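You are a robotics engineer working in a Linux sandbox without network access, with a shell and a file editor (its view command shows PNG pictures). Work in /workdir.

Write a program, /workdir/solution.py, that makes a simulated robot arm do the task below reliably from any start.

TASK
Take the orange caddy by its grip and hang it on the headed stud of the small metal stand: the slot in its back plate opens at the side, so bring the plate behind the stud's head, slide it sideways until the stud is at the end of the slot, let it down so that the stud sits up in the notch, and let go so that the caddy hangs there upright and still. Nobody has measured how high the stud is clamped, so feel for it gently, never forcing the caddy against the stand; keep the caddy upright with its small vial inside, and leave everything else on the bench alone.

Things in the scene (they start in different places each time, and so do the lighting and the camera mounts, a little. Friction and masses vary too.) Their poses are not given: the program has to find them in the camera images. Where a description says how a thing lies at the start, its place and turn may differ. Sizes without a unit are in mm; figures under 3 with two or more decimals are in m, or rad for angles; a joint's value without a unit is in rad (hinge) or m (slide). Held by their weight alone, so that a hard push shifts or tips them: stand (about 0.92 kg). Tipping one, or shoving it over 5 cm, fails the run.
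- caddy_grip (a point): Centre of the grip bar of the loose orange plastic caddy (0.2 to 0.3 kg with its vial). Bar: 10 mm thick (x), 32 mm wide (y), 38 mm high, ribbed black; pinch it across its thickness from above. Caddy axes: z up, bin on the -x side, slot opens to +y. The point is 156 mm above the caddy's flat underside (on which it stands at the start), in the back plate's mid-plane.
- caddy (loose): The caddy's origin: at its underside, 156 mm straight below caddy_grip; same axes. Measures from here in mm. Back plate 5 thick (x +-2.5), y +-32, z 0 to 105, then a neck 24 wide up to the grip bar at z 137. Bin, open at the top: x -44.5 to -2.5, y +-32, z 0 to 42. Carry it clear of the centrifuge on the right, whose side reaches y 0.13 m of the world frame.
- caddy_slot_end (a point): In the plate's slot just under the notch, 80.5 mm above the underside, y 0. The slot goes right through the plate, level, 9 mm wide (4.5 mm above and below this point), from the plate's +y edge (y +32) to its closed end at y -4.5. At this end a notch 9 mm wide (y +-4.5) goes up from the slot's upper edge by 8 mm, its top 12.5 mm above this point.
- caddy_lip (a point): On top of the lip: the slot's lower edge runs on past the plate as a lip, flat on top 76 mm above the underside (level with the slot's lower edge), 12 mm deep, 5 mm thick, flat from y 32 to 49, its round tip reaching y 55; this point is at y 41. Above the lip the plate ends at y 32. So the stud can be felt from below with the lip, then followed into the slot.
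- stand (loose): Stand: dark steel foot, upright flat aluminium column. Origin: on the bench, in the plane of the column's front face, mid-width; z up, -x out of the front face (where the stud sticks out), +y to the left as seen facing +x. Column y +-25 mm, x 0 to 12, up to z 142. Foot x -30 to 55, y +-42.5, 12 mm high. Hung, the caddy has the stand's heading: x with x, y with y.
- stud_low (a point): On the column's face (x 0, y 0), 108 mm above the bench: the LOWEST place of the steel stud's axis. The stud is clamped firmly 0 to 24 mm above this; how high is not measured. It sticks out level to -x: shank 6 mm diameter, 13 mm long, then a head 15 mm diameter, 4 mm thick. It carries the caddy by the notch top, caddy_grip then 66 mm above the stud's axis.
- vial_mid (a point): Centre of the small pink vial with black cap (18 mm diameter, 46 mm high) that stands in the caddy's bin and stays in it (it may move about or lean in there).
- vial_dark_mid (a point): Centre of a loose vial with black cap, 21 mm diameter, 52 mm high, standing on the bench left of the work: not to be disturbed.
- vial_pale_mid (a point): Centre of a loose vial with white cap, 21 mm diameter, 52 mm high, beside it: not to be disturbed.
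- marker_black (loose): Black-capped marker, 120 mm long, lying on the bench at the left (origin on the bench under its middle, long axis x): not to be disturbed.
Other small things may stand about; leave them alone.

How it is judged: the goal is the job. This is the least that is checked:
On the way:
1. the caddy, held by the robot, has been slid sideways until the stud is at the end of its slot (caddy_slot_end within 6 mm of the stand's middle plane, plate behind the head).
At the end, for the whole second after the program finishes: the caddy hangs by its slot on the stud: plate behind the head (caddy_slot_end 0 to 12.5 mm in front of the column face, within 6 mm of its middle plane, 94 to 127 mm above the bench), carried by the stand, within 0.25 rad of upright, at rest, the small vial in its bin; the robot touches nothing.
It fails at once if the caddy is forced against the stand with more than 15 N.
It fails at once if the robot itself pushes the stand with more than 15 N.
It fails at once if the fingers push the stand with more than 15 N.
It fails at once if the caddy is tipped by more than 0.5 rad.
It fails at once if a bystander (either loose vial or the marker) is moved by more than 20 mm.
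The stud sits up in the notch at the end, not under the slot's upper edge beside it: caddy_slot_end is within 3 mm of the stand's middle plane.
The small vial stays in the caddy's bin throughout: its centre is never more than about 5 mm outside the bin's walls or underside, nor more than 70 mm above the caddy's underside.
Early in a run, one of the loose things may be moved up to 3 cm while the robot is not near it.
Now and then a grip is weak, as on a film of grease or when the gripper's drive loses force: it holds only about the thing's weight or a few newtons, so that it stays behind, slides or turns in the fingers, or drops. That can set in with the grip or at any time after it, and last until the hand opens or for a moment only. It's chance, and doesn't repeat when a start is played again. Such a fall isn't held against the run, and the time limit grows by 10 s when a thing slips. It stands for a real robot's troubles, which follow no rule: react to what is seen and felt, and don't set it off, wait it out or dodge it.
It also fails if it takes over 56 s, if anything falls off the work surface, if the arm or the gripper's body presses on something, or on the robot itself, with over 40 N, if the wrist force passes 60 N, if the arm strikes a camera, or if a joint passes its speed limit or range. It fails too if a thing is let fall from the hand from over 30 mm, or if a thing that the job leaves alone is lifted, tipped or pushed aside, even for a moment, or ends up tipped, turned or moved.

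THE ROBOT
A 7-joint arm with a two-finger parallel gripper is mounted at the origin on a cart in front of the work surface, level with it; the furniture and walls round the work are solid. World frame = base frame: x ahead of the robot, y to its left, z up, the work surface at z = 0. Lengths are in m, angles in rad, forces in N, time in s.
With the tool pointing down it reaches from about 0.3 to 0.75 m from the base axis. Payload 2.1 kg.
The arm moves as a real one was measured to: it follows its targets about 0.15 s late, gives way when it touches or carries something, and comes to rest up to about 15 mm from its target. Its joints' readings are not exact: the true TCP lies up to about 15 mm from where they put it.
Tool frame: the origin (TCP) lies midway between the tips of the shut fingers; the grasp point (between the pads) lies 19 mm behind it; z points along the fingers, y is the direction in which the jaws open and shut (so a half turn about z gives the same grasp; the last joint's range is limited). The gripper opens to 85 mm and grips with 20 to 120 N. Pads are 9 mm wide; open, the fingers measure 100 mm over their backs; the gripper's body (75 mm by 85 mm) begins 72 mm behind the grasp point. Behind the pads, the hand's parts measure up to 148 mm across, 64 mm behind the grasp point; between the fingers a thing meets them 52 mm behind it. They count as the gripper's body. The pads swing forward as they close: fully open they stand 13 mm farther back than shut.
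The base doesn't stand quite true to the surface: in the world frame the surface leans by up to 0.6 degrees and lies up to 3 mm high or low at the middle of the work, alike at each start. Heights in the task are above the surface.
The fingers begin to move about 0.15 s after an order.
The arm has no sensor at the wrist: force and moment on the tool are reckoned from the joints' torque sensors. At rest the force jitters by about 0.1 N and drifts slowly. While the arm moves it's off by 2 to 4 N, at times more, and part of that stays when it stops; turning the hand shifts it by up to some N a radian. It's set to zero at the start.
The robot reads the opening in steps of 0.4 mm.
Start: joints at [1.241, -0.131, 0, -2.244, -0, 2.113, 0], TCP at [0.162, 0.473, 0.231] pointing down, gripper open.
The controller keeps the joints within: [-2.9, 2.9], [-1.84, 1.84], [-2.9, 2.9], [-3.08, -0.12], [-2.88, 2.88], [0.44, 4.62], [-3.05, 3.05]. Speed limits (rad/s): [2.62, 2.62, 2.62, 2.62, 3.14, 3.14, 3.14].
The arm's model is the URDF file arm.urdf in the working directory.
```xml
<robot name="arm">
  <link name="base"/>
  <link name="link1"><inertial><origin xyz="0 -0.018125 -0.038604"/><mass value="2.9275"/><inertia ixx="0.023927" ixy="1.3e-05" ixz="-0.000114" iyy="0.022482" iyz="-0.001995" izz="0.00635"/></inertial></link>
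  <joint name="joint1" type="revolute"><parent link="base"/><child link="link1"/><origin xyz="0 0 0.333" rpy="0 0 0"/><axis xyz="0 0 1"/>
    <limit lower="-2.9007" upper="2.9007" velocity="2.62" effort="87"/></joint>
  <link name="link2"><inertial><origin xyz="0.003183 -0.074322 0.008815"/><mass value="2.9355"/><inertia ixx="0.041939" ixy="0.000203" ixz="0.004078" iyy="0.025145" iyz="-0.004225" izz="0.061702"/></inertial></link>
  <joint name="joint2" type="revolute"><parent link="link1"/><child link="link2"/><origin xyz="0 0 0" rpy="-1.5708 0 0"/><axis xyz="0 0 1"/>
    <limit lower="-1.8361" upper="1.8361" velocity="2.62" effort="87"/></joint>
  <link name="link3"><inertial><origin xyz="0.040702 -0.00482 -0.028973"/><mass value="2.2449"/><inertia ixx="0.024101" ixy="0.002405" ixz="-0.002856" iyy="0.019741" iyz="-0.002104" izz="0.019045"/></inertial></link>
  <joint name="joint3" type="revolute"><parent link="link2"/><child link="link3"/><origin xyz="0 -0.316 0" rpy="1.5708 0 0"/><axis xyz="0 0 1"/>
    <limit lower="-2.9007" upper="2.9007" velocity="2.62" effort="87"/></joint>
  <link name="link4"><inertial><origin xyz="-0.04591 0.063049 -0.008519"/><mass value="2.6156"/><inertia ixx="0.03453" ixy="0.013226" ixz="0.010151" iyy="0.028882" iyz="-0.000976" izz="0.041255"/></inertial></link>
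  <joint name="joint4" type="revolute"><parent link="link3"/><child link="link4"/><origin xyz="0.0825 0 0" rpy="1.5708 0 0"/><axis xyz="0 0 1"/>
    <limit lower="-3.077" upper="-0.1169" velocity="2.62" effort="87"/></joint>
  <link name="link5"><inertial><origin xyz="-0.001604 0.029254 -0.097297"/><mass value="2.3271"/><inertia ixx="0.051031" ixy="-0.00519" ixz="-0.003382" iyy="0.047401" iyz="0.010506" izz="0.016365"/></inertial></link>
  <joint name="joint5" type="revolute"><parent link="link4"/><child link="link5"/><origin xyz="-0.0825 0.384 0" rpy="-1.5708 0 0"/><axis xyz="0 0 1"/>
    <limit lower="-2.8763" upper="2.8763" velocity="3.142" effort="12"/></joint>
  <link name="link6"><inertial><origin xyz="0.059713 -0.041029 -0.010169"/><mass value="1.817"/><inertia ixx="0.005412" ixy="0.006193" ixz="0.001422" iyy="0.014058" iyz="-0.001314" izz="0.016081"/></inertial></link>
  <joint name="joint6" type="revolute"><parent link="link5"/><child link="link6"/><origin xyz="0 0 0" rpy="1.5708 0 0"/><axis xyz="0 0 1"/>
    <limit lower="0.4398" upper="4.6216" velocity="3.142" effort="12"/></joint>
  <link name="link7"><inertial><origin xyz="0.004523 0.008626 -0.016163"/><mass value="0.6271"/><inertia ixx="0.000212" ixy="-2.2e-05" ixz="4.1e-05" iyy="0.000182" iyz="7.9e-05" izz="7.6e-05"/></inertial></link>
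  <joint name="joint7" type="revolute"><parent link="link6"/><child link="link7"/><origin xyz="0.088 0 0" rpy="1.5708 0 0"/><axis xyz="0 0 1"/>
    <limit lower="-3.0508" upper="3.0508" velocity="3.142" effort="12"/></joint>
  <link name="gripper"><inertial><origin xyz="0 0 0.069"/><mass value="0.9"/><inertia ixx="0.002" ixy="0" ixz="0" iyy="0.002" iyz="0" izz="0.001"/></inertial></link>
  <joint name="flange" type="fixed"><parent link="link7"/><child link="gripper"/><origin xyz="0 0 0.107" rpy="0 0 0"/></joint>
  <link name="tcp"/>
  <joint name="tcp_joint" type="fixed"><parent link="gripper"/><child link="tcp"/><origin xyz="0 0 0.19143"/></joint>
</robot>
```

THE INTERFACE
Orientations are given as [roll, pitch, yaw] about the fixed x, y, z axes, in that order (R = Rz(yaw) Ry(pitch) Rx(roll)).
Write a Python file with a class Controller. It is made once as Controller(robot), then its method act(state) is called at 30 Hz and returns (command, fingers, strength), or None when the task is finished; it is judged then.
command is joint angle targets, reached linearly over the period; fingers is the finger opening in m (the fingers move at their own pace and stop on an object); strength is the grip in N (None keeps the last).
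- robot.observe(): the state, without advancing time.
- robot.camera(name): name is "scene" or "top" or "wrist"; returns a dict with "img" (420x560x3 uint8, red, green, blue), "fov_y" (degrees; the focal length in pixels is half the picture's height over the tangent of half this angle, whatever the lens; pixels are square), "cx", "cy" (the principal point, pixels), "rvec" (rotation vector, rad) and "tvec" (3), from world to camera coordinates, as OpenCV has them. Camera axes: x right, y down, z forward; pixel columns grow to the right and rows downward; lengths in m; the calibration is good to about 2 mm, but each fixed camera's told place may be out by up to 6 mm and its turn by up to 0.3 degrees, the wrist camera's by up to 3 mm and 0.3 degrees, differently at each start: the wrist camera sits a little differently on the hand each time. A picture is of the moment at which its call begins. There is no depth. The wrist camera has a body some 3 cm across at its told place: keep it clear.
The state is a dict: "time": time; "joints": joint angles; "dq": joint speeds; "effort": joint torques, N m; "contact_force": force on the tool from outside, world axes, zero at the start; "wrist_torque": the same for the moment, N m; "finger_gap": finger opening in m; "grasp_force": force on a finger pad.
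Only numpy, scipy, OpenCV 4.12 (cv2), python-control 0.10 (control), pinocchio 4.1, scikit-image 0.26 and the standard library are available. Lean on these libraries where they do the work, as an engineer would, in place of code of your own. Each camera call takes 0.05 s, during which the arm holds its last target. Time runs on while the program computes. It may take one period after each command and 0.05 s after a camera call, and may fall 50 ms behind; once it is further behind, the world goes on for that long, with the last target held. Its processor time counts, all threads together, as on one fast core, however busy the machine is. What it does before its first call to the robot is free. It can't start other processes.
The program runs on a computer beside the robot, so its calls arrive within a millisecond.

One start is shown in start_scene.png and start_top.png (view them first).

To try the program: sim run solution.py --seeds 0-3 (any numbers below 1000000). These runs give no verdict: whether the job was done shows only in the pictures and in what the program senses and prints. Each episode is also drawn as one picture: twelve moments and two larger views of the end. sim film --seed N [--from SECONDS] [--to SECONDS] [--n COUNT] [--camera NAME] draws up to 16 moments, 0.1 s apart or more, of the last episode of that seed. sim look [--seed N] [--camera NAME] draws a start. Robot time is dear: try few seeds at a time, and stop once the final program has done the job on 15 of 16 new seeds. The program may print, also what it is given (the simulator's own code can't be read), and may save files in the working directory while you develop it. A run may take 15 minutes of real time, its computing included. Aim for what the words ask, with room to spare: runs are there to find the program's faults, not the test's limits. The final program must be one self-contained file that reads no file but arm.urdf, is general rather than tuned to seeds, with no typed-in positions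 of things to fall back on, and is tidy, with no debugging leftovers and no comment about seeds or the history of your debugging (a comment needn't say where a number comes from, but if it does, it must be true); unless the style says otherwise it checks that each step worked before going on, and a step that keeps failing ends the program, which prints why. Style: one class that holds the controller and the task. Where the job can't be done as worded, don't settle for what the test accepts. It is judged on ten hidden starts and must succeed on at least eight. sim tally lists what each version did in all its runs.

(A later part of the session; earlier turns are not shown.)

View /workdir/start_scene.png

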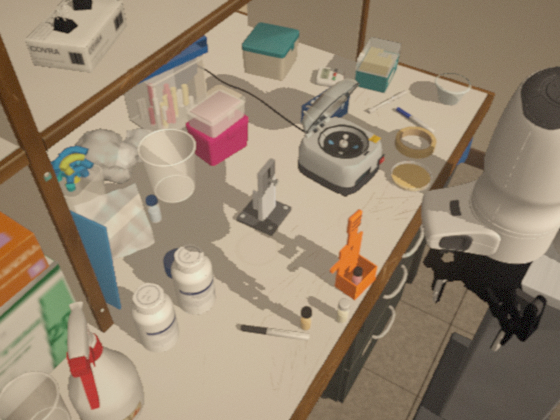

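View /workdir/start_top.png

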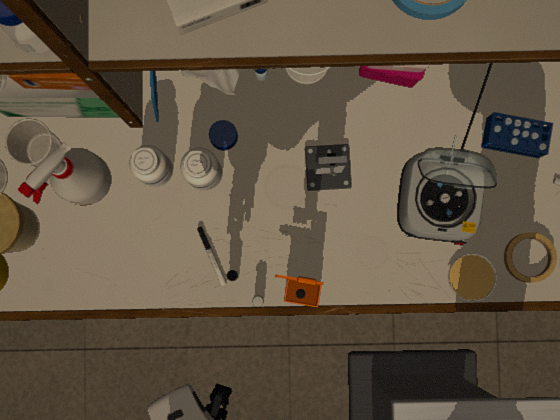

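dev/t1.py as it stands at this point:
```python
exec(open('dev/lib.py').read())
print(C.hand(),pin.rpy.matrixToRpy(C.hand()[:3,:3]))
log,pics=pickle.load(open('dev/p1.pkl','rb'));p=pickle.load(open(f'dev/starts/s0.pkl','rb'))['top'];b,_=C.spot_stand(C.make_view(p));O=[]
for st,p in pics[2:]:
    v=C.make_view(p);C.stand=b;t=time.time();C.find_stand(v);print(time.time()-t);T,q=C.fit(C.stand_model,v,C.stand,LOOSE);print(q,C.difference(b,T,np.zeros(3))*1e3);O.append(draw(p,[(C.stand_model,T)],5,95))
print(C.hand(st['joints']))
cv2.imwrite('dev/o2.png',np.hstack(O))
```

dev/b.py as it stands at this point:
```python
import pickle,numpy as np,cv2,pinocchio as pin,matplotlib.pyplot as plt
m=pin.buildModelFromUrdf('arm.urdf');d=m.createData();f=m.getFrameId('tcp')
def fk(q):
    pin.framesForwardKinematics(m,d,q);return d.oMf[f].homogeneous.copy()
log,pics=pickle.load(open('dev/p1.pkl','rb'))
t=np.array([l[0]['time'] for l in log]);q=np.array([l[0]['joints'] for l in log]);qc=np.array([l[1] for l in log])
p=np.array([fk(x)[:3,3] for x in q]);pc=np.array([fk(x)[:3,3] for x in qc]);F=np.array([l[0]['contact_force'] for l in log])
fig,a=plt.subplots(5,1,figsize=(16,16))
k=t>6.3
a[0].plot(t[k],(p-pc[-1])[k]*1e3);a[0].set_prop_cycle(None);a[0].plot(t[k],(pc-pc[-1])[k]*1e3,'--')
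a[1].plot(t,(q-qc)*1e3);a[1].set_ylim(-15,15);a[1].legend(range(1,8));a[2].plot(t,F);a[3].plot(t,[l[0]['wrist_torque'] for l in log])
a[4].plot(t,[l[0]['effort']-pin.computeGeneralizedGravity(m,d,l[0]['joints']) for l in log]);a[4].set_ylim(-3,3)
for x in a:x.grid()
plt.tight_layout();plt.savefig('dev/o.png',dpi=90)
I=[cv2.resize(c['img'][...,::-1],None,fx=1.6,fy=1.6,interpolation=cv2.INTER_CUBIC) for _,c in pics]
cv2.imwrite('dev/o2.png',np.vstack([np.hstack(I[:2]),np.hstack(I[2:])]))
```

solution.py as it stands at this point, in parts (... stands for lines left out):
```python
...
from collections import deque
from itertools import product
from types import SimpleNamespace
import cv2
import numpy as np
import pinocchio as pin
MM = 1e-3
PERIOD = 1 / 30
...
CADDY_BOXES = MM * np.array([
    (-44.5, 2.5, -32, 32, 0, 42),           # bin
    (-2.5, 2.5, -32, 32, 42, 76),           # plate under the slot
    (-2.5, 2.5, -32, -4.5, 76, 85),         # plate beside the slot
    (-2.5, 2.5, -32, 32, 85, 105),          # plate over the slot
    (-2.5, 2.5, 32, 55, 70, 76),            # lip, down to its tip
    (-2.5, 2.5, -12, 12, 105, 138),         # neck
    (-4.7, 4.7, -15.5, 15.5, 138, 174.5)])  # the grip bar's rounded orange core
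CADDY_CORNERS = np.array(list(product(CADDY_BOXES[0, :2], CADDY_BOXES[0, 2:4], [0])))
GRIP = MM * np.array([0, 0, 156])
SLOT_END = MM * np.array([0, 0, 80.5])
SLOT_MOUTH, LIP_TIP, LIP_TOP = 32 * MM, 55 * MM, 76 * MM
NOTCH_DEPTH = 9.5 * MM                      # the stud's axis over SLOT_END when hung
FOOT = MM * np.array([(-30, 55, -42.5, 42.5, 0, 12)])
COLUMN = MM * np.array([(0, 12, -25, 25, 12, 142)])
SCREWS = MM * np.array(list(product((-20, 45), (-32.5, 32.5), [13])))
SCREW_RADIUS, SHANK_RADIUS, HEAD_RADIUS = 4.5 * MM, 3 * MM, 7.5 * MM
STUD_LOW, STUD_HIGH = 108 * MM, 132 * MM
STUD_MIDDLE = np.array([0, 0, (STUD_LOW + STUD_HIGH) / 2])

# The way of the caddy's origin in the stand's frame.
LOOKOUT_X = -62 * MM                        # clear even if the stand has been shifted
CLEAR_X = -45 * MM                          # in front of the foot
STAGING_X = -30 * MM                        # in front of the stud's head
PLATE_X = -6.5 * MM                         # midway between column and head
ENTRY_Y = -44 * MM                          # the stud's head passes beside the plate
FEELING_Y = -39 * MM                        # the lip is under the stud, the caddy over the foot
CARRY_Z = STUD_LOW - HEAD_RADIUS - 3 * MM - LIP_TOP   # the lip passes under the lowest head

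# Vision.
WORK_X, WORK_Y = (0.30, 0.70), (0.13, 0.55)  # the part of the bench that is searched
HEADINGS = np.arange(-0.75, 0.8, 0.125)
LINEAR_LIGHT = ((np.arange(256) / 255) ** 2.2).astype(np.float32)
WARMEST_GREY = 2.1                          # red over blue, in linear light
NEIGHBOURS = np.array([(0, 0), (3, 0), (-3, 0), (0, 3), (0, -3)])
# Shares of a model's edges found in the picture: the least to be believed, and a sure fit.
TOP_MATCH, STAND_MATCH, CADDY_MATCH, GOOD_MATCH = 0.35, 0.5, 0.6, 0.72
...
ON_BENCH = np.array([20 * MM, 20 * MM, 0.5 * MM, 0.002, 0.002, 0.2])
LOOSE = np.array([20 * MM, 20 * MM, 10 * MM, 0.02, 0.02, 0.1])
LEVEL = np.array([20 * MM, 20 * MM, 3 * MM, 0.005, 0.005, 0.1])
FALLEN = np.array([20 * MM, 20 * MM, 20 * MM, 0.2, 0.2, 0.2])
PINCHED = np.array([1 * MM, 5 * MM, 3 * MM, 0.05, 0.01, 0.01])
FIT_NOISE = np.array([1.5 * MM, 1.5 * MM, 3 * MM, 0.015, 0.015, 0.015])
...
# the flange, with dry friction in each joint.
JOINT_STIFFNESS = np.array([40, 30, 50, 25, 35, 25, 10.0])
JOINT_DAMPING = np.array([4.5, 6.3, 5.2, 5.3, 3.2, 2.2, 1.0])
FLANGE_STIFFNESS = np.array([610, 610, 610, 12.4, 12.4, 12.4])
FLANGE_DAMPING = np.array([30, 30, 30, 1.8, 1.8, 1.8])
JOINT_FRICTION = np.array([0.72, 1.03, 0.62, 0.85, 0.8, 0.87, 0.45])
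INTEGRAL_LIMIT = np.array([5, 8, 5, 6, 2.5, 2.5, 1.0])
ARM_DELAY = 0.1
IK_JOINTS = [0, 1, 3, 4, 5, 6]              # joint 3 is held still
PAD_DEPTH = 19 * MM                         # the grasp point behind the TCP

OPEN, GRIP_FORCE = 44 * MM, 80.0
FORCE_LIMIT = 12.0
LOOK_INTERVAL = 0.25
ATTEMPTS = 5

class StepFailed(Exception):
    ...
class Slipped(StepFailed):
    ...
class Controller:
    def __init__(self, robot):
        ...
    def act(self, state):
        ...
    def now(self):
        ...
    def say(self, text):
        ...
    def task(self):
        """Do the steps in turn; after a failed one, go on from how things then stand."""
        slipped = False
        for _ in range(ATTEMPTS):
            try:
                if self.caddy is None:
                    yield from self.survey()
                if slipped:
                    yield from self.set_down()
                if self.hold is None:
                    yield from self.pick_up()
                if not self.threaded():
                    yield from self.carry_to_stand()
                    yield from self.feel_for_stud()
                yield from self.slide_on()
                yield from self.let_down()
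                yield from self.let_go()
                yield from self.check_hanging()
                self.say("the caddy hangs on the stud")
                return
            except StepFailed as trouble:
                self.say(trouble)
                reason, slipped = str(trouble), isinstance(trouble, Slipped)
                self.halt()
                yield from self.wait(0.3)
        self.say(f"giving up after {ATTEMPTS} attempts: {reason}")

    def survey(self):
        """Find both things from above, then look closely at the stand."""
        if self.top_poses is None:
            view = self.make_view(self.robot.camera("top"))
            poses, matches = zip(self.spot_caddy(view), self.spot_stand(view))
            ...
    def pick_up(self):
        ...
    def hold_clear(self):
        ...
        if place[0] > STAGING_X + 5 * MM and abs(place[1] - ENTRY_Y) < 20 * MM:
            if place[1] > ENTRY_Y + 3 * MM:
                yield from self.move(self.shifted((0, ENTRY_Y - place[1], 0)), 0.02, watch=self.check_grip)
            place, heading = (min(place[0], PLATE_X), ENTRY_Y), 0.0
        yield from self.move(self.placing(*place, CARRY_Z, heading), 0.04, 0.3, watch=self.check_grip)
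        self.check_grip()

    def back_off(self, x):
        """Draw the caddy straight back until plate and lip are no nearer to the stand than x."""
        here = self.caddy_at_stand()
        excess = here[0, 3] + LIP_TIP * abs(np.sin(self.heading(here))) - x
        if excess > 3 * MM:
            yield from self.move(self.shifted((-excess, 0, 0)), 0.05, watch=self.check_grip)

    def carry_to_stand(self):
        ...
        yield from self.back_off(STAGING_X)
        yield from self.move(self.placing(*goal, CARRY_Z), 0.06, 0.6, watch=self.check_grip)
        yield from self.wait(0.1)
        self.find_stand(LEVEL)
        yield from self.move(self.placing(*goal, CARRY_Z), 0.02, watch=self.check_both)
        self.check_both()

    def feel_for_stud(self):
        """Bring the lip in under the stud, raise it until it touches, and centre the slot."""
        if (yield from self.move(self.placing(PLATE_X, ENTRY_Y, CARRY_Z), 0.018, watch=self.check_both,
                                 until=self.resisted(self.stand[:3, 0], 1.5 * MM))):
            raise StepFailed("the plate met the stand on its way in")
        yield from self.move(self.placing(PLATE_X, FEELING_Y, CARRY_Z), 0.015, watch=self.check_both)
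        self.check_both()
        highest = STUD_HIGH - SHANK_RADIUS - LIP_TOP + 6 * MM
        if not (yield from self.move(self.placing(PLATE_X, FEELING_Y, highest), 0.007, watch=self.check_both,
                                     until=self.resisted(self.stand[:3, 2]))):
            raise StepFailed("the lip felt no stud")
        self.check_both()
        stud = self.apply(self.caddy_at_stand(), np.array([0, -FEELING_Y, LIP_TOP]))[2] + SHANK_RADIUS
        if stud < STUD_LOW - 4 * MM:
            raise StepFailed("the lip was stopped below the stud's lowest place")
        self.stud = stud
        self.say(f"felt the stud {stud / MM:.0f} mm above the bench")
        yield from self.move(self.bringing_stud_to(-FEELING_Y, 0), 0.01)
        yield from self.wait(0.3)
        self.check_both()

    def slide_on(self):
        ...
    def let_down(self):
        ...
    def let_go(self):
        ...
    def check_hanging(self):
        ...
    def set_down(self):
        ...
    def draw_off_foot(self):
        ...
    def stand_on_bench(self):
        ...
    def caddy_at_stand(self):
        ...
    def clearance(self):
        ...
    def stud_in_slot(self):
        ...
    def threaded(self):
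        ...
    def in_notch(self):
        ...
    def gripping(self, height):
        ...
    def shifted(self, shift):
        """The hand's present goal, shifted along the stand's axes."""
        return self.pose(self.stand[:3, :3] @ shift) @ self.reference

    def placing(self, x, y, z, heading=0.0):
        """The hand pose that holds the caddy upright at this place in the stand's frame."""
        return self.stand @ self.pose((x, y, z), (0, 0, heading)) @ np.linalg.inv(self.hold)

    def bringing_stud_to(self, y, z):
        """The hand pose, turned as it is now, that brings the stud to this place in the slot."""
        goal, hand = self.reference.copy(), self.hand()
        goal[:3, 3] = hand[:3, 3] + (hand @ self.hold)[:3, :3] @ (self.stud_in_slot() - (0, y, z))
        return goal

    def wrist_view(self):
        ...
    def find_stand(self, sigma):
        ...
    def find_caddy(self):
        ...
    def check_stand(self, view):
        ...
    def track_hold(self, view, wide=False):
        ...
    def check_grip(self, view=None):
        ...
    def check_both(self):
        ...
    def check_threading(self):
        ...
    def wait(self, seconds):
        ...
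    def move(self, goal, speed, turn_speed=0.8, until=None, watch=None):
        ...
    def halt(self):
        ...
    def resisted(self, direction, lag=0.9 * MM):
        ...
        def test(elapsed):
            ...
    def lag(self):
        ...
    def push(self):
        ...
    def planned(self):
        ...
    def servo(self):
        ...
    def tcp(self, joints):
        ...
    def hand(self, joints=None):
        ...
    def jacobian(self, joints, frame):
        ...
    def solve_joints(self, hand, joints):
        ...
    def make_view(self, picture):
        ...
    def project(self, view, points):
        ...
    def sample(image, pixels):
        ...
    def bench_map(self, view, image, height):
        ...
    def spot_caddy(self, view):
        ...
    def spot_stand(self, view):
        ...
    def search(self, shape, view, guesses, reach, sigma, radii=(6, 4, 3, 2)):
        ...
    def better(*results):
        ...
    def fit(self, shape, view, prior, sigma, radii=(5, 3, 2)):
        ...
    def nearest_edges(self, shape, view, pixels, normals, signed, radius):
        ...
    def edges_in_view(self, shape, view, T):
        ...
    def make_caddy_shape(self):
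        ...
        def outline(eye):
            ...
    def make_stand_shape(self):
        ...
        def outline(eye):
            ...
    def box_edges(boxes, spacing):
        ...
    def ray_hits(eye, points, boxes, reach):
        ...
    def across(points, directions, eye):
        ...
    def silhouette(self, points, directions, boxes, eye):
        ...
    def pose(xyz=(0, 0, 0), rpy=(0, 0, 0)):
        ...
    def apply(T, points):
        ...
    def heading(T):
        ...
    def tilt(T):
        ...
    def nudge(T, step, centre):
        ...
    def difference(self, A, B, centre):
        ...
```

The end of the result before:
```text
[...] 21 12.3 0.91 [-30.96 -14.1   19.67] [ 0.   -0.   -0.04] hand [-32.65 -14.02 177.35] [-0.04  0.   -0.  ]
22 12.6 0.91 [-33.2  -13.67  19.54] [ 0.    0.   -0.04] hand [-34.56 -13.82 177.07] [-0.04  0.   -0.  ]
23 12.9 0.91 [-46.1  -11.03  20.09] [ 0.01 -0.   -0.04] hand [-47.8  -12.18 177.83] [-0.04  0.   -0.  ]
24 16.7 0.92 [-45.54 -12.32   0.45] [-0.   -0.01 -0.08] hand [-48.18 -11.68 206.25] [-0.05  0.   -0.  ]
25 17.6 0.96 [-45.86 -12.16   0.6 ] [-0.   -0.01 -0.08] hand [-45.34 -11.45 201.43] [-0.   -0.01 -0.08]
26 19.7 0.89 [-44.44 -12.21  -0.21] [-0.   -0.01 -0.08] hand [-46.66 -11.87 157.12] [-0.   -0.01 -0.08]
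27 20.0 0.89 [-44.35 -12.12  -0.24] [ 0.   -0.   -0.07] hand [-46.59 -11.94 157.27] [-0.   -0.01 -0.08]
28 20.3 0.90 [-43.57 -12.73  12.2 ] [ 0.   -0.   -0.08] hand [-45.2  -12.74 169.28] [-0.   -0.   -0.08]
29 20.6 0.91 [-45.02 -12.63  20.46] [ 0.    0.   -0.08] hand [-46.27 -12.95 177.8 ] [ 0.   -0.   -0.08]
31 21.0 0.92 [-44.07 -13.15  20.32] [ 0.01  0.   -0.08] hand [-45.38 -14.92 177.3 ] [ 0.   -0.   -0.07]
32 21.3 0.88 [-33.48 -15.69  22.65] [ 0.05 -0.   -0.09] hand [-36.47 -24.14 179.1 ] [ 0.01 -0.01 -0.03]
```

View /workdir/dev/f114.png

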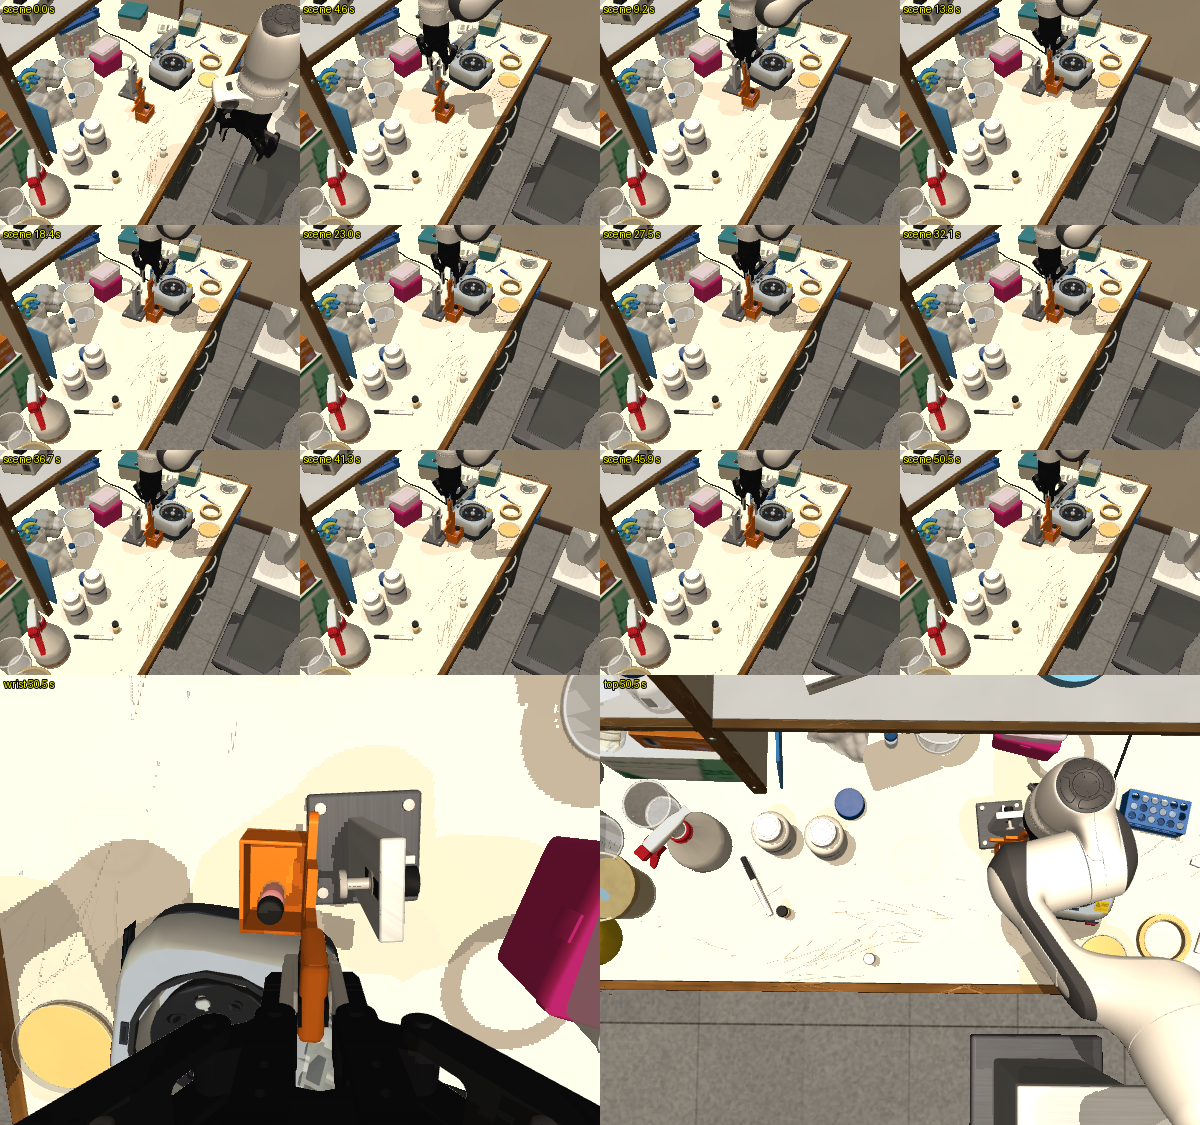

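```bash
cd /workdir; python - <<'E'
exec(open('dev/lib.py').read())
L,P,F=load(114)
for i,ch,pr,T,m in F:
    if ch=='grey' and i<32:print(i,'%.1f %.2f'%(P[i][0],m),T[:3,3]*1e3,pin.rpy.matrixToRpy(T[:3,:3]))
print([ (f[3][:3,3]*1e3) for f in F if f[1]=='orange'][:3])
O=[cv2.resize(P[0][2]['img'][110:260,290:490,::-1],None,fx=4.2,fy=4.2,interpolation=cv2.INTER_CUBIC)]+[cv2.resize(P[i][2]['img'][...,::-1],None,fx=1.5,fy=1.5) for i in (1,12,24)]
cv2.imwrite('dev/o2.png',np.vstack([np.hstack(O[:2]),np.hstack(O[2:])]))
E
```

View /workdir/dev/o2.png

View /workdir/pics/part_4_102.png

```text
0 0.0 0.94 [602.94 215.03  -0.  ] [ 0.   -0.    0.09]
1 2.6 0.27 [603.34 214.39   3.33] [-0.03 -0.02  0.07]
1 2.6 0.88 [623.35 215.97   4.59] [-0.   -0.02  0.08]
12 9.6 0.25 [621.65 215.73   4.31] [ 0.   -0.02  0.09]
12 9.6 0.74 [624.56 186.17   2.81] [ 0.   -0.02  0.07]
30 20.7 0.89 [624.02 186.61   4.35] [-0.   -0.02  0.07]
[array([528.56, 300.56,  -0.06]), array([548.8 , 304.56,   3.6 ]), array([548.48, 305.38,   4.68])]
```

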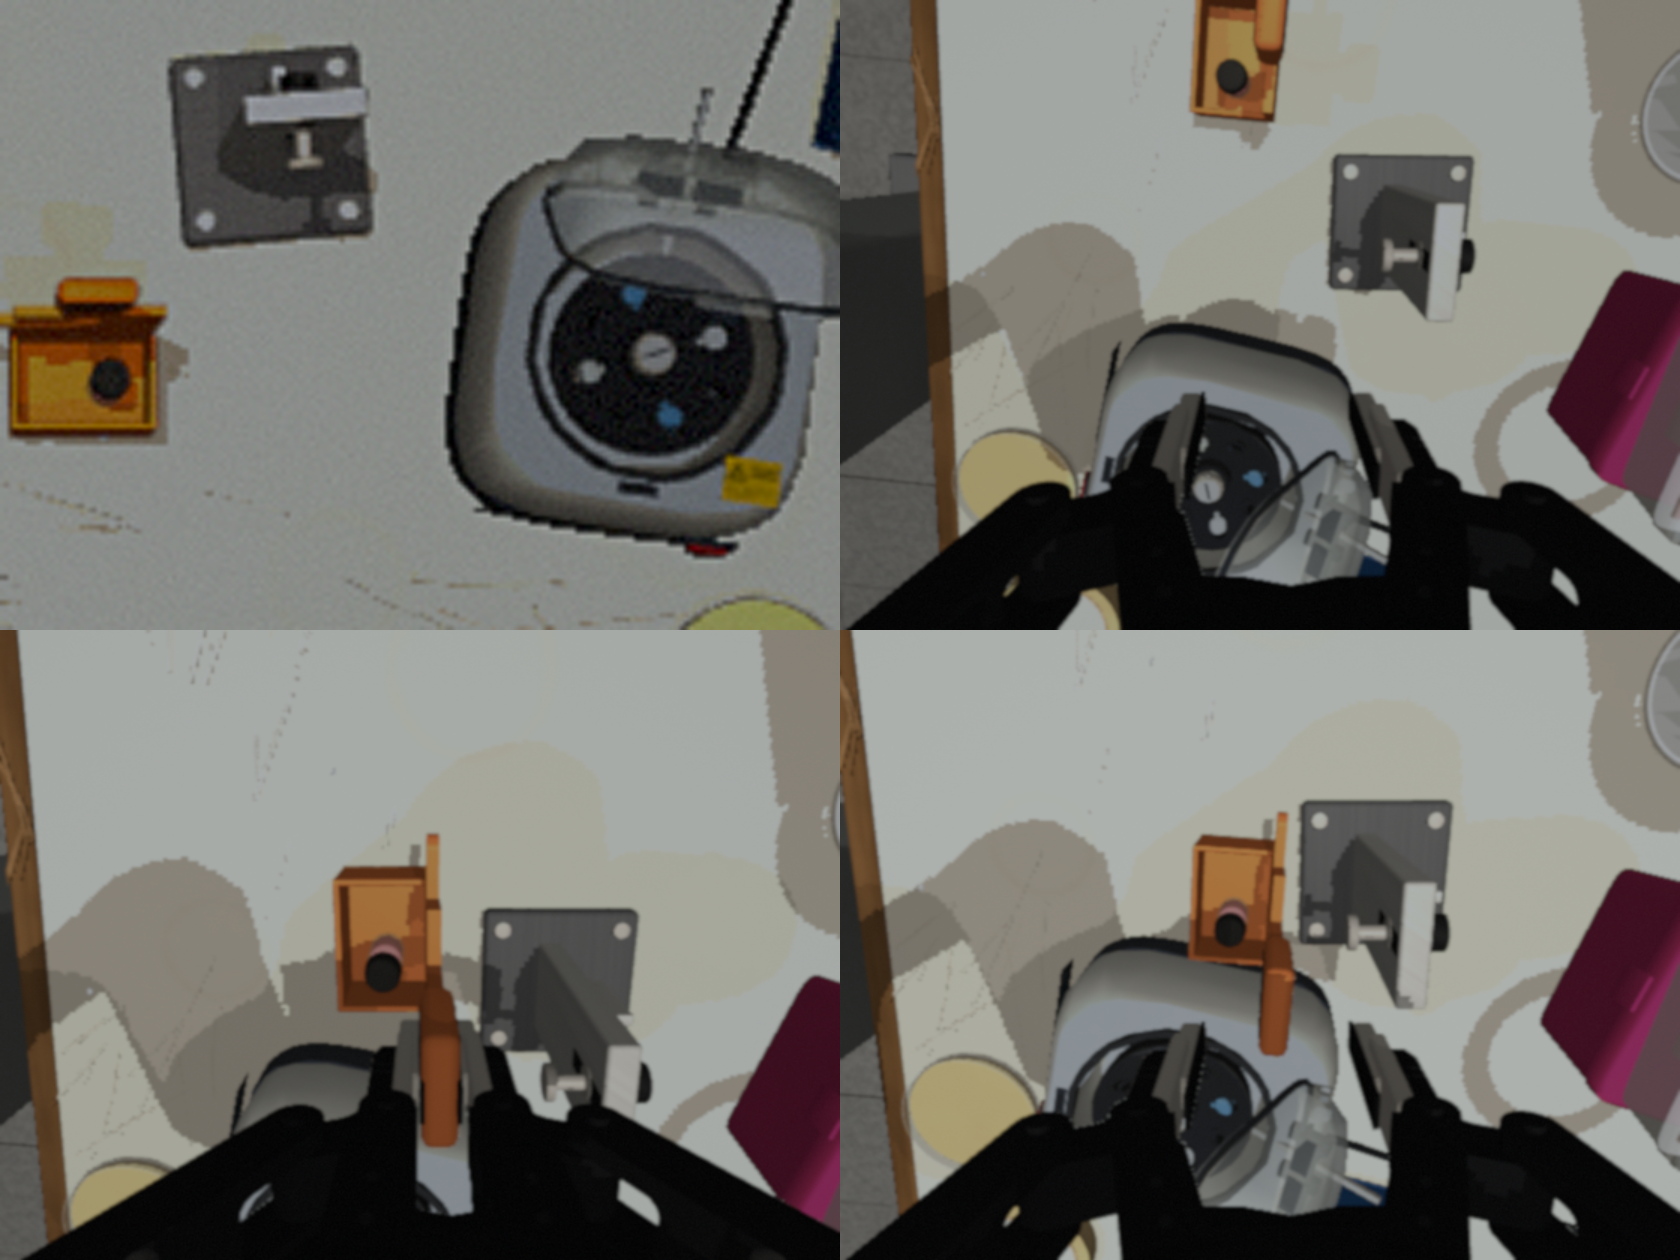

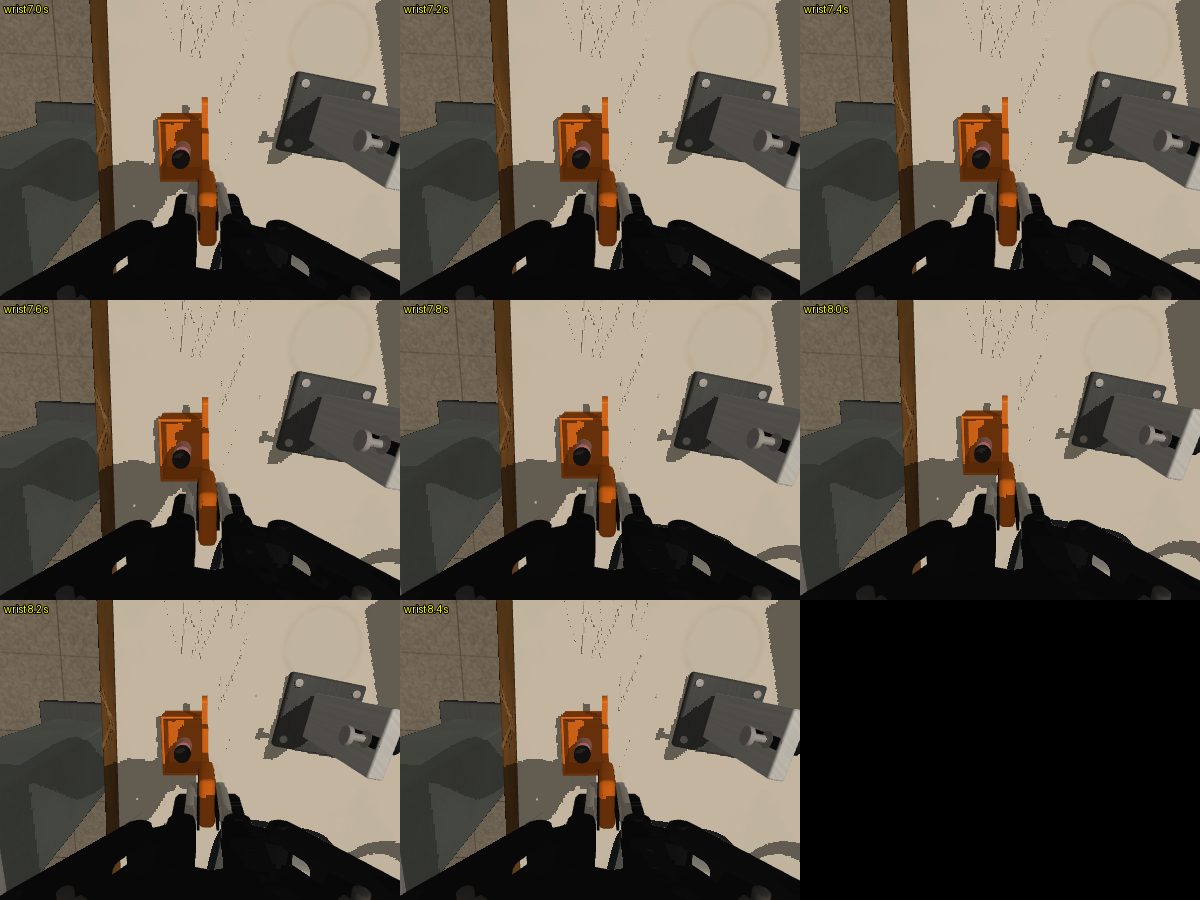

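```bash
cd /workdir; python - <<'E'
s=open('solution.py').read()
def R(a,b,n=1):
    global s
    assert s.count(a)==n,a
    s=s.replace(a,b)
a=s.index("    def back_off");b=s.index("    def feel_for_stud")
s=s[:a]+'''    def back_off(self, x, swerve=False):
        """Draw the caddy back until plate and lip are no nearer to the stand than x."""
        here = self.caddy_at_stand()
        excess = here[0, 3] + LIP_TIP * abs(np.sin(self.heading(here))) - x
        if excess > 3 * MM:
            goal = self.shifted((-excess, 0, 0))
            yield from self.move(self.off_centrifuge(goal) if swerve else goal, 0.05, watch=self.check_grip)

    def carry_to_stand(self):
        """Carry the caddy low over the bench until its lip is in front of the stud's head."""
        self.stud = None
        yield from self.hold_clear()
        staging = np.array([STAGING_X, ENTRY_Y, CARRY_Z])
        way = (staging - self.caddy_at_stand()[:3, 3])[:2]
        if np.linalg.norm(way) > 70 * MM:
            yield from self.back_off(LOOKOUT_X, swerve=True)
            x, y = staging[:2] - 55 * MM * way / np.linalg.norm(way)
            lookout = self.off_centrifuge(self.placing(min(x, LOOKOUT_X), y, CARRY_Z))
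            yield from self.move(lookout, 0.09, 0.6, watch=self.check_grip)
        self.find_stand(LEVEL)
        if self.centrifuge_gap(self.placing(*staging)) < -ARM_ERROR:
            raise StepFailed("the stand is too near the centrifuge for the caddy to go between them")
        yield from self.back_off(STAGING_X)
        yield from self.move(self.off_centrifuge(self.placing(*staging)), 0.06, 0.6, watch=self.check_grip)
        yield from self.wait(0.1)
        self.find_stand(LEVEL)
        if (yield from self.move(self.placing(*staging), 0.015, watch=self.check_both,
                                 until=self.resisted(-self.stand[:3, 1], 1.5 * MM))):
            raise StepFailed("the caddy met something beside the stand")
        self.check_both()

'''+s[b:]
R('''    def bringing_stud_to(''','''    def centrifuge_gap(self, hand):
        """How far the held caddy would be from the centrifuge's side with the hand there."""
        return self.apply(hand @ self.hold, CADDY_CORNERS)[:, 1].min() - CENTRIFUGE_Y

    def off_centrifuge(self, hand):
        """The hand pose, moved left if need be so that the held caddy is surely clear of it."""
        shortfall = max(ARM_ERROR + 5 * MM - self.centrifuge_gap(hand), 0)
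        return self.pose(shortfall * self.stand[:3, 1]) @ hand

    def bringing_stud_to(''')
R("surely clear of it.","clear of the centrifuge.")
R("STUD_MIDDLE = np.array([0, 0, (STUD_LOW + STUD_HIGH) / 2])\n","STUD_MIDDLE = np.array([0, 0, (STUD_LOW + STUD_HIGH) / 2])\nCENTRIFUGE_Y = 0.13                         # its side, in the world frame, as the task gives it\n")
R("WORK_X, WORK_Y = (0.30, 0.70), (0.13, 0.55)  # the part of the bench that is searched","WORK_X, WORK_Y = (0.30, 0.70), (CENTRIFUGE_Y, 0.55)   # the part of the bench that is searched")
R("ARM_DELAY = 0.1\n","ARM_DELAY = 0.1\nARM_ERROR = 15 * MM                         # of the hand's place as the joints give it\n")
R('''attempts: {reason}")
''','''attempts: {reason}")
        if self.hold is not None:
            try:
                yield from self.set_down()
            except StepFailed as trouble:
                self.say(trouble)
''')
open('solution.py','w').write(s)
E
awk 'length>112' solution.py; sim run solution.py --seeds 114,2 | grep -v printed:
```

```text
seed 114: ran (19.94 s, 0.17 s of it while the program computed)
  peaks (forces smoothed over 0.04 s; joint_speed as a share of its limit): {'wrist_N': 4.33, 'joint_speed': 0.37}
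    9.6 s: the stand is too near the centrifuge for the caddy to go between them
    11.5 s: the stand is too near the centrifuge for the caddy to go between them
    12.5 s: the stand is too near the centrifuge for the caddy to go between them
    13.6 s: the stand is too near the centrifuge for the caddy to go between them
    14.6 s: the stand is too near the centrifuge for the caddy to go between them
    14.9 s: giving up after 5 attempts: the stand is too near the centrifuge for the caddy to go between them
seed 2: ran (27.0 s, 0.15 s of it while the program computed)
  peaks (forces smoothed over 0.04 s; joint_speed as a share of its limit): {'wrist_N': 5.27, 'joint_speed': 0.45}
    16.7 s: felt the stud 120 mm above the bench
    25.7 s: the caddy hangs on the stud
seed 2 drawn, picture: /workdir/pics/film_68_2.png
seed 114 drawn, picture: /workdir/pics/film_68_114.png
2 run
```

```bash
cd /workdir; sim run solution.py --seeds 200-215 | grep -v printed: | sed 's/peaks (.*limit)://' | tee dev/final.txt | grep -v drawn; python - <<'E'
import cv2,re,numpy as np
fs=re.findall(r'picture: (\S+)',open('dev/final.txt').read());O=[]
for f in fs:
    im=cv2.imread(f);a=im[675:1125,0:600][90:350,130:430].copy();b=cv2.resize(im[450:675,900:1200][30:190,40:225],(300,260));c=np.hstack([a,b]);cv2.putText(c,f[-7:-4],(5,20),0,.7,(0,0,255),2);O.append(c)
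cv2.imwrite('dev/o.png',np.vstack([np.hstack(O[i:i+3]+[O[0]*0]*(3-len(O[i:i+3]))) for i in range(0,len(O),3)]))
E
```

View /workdir/dev/o.png

```text
seed 200: ran (25.07 s, 0.13 s of it while the program computed)
   {'wrist_N': 4.85, 'joint_speed': 0.5}
    14.8 s: felt the stud 110 mm above the bench
    23.8 s: the caddy hangs on the stud
seed 201: ran (29.89 s, 0.24 s of it while the program computed)
   {'wrist_N': 4.66, 'joint_speed': 0.42}
    12.5 s: the caddy met something beside the stand
    15.2 s: the caddy met something beside the stand
    17.9 s: the caddy met something beside the stand
    20.6 s: the caddy met something beside the stand
    23.2 s: the caddy met something beside the stand
    23.5 s: giving up after 5 attempts: the caddy met something beside the stand
seed 202: ran (25.91 s, 0.12 s of it while the program computed)
   {'wrist_N': 5.64, 'joint_speed': 0.46}
    15.6 s: felt the stud 122 mm above the bench
    24.6 s: the caddy hangs on the stud
seed 203: ran (29.31 s, 0.17 s of it while the program computed)
   {'wrist_N': 5.15, 'joint_speed': 0.46}
    19.0 s: felt the stud 126 mm above the bench
    28.0 s: the caddy hangs on the stud
seed 204: ran (27.39 s, 0.28 s of it while the program computed)
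   {'wrist_N': 5.69, 'joint_speed': 0.48}
    17.0 s: felt the stud 112 mm above the bench
    26.1 s: the caddy hangs on the stud
seed 205: ran (30.47 s, 0.28 s of it while the program computed)
   {'wrist_N': 4.85, 'joint_speed': 0.5}
    20.2 s: felt the stud 121 mm above the bench
    29.2 s: the caddy hangs on the stud
seed 206: ran (28.89 s, 0.17 s of it while the program computed)
   {'wrist_N': 5.22, 'joint_speed': 0.45}
    18.5 s: felt the stud 131 mm above the bench
    27.6 s: the caddy hangs on the stud
seed 207: ran (29.97 s, 0.17 s of it while the program computed)
   {'wrist_N': 5.46, 'joint_speed': 0.47}
    19.6 s: felt the stud 124 mm above the bench
    28.7 s: the caddy hangs on the stud
seed 208: ran (26.38 s, 0.2 s of it while the program computed)
   {'wrist_N': 6.01, 'joint_speed': 0.45}
    16.1 s: felt the stud 110 mm above the bench
    25.1 s: the caddy hangs on the stud
seed 209: ran (25.87 s, 0.23 s of it while the program computed)
   {'wrist_N': 4.96, 'joint_speed': 0.49}
    15.5 s: felt the stud 110 mm above the bench
    24.6 s: the caddy hangs on the stud
seed 210: ran (29.8 s, 0.27 s of it while the program computed)
   {'wrist_N': 5.06, 'joint_speed': 0.42}
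    19.5 s: felt the stud 131 mm above the bench
    28.5 s: the caddy hangs on the stud
seed 211: ran (29.38 s, 0.23 s of it while the program computed)
   {'wrist_N': 5.58, 'joint_speed': 0.41}
    19.1 s: felt the stud 122 mm above the bench
    28.1 s: the caddy hangs on the stud
seed 212: ran (32.15 s, 0.22 s of it while the program computed)
   {'wrist_N': 5.33, 'joint_speed': 0.37}
    12.3 s: the caddy met something beside the stand
    15.6 s: the caddy met something beside the stand
    18.9 s: the caddy met something beside the stand
    22.2 s: the caddy met something beside the stand
    25.5 s: the caddy met something beside the stand
    25.8 s: giving up after 5 attempts: the caddy met something beside the stand
seed 213: ran (28.27 s, 0.21 s of it while the program computed)
   {'wrist_N': 5.63, 'joint_speed': 0.45}
    18.0 s: felt the stud 117 mm above the bench
    27.0 s: the caddy hangs on the stud
seed 214: ran (7.45 s, 0.13 s of it while the program computed)
   {'wrist_N': 1.09, 'joint_speed': 0.42}
    4.0 s: the caddy is not standing upright
    4.5 s: the caddy is not standing upright
    5.0 s: the caddy is not standing upright
    5.4 s: the caddy is not standing upright
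    5.8 s: the caddy is not standing upright
    6.2 s: giving up after 5 attempts: the caddy is not standing upright
seed 215: ran (42.08 s, 0.35 s of it while the program computed)
   {'wrist_N': 4.95, 'joint_speed': 0.48}
    15.3 s: the caddy has slid in the fingers
    31.8 s: felt the stud 116 mm above the bench
    40.8 s: the caddy hangs on the stud
16 run
```

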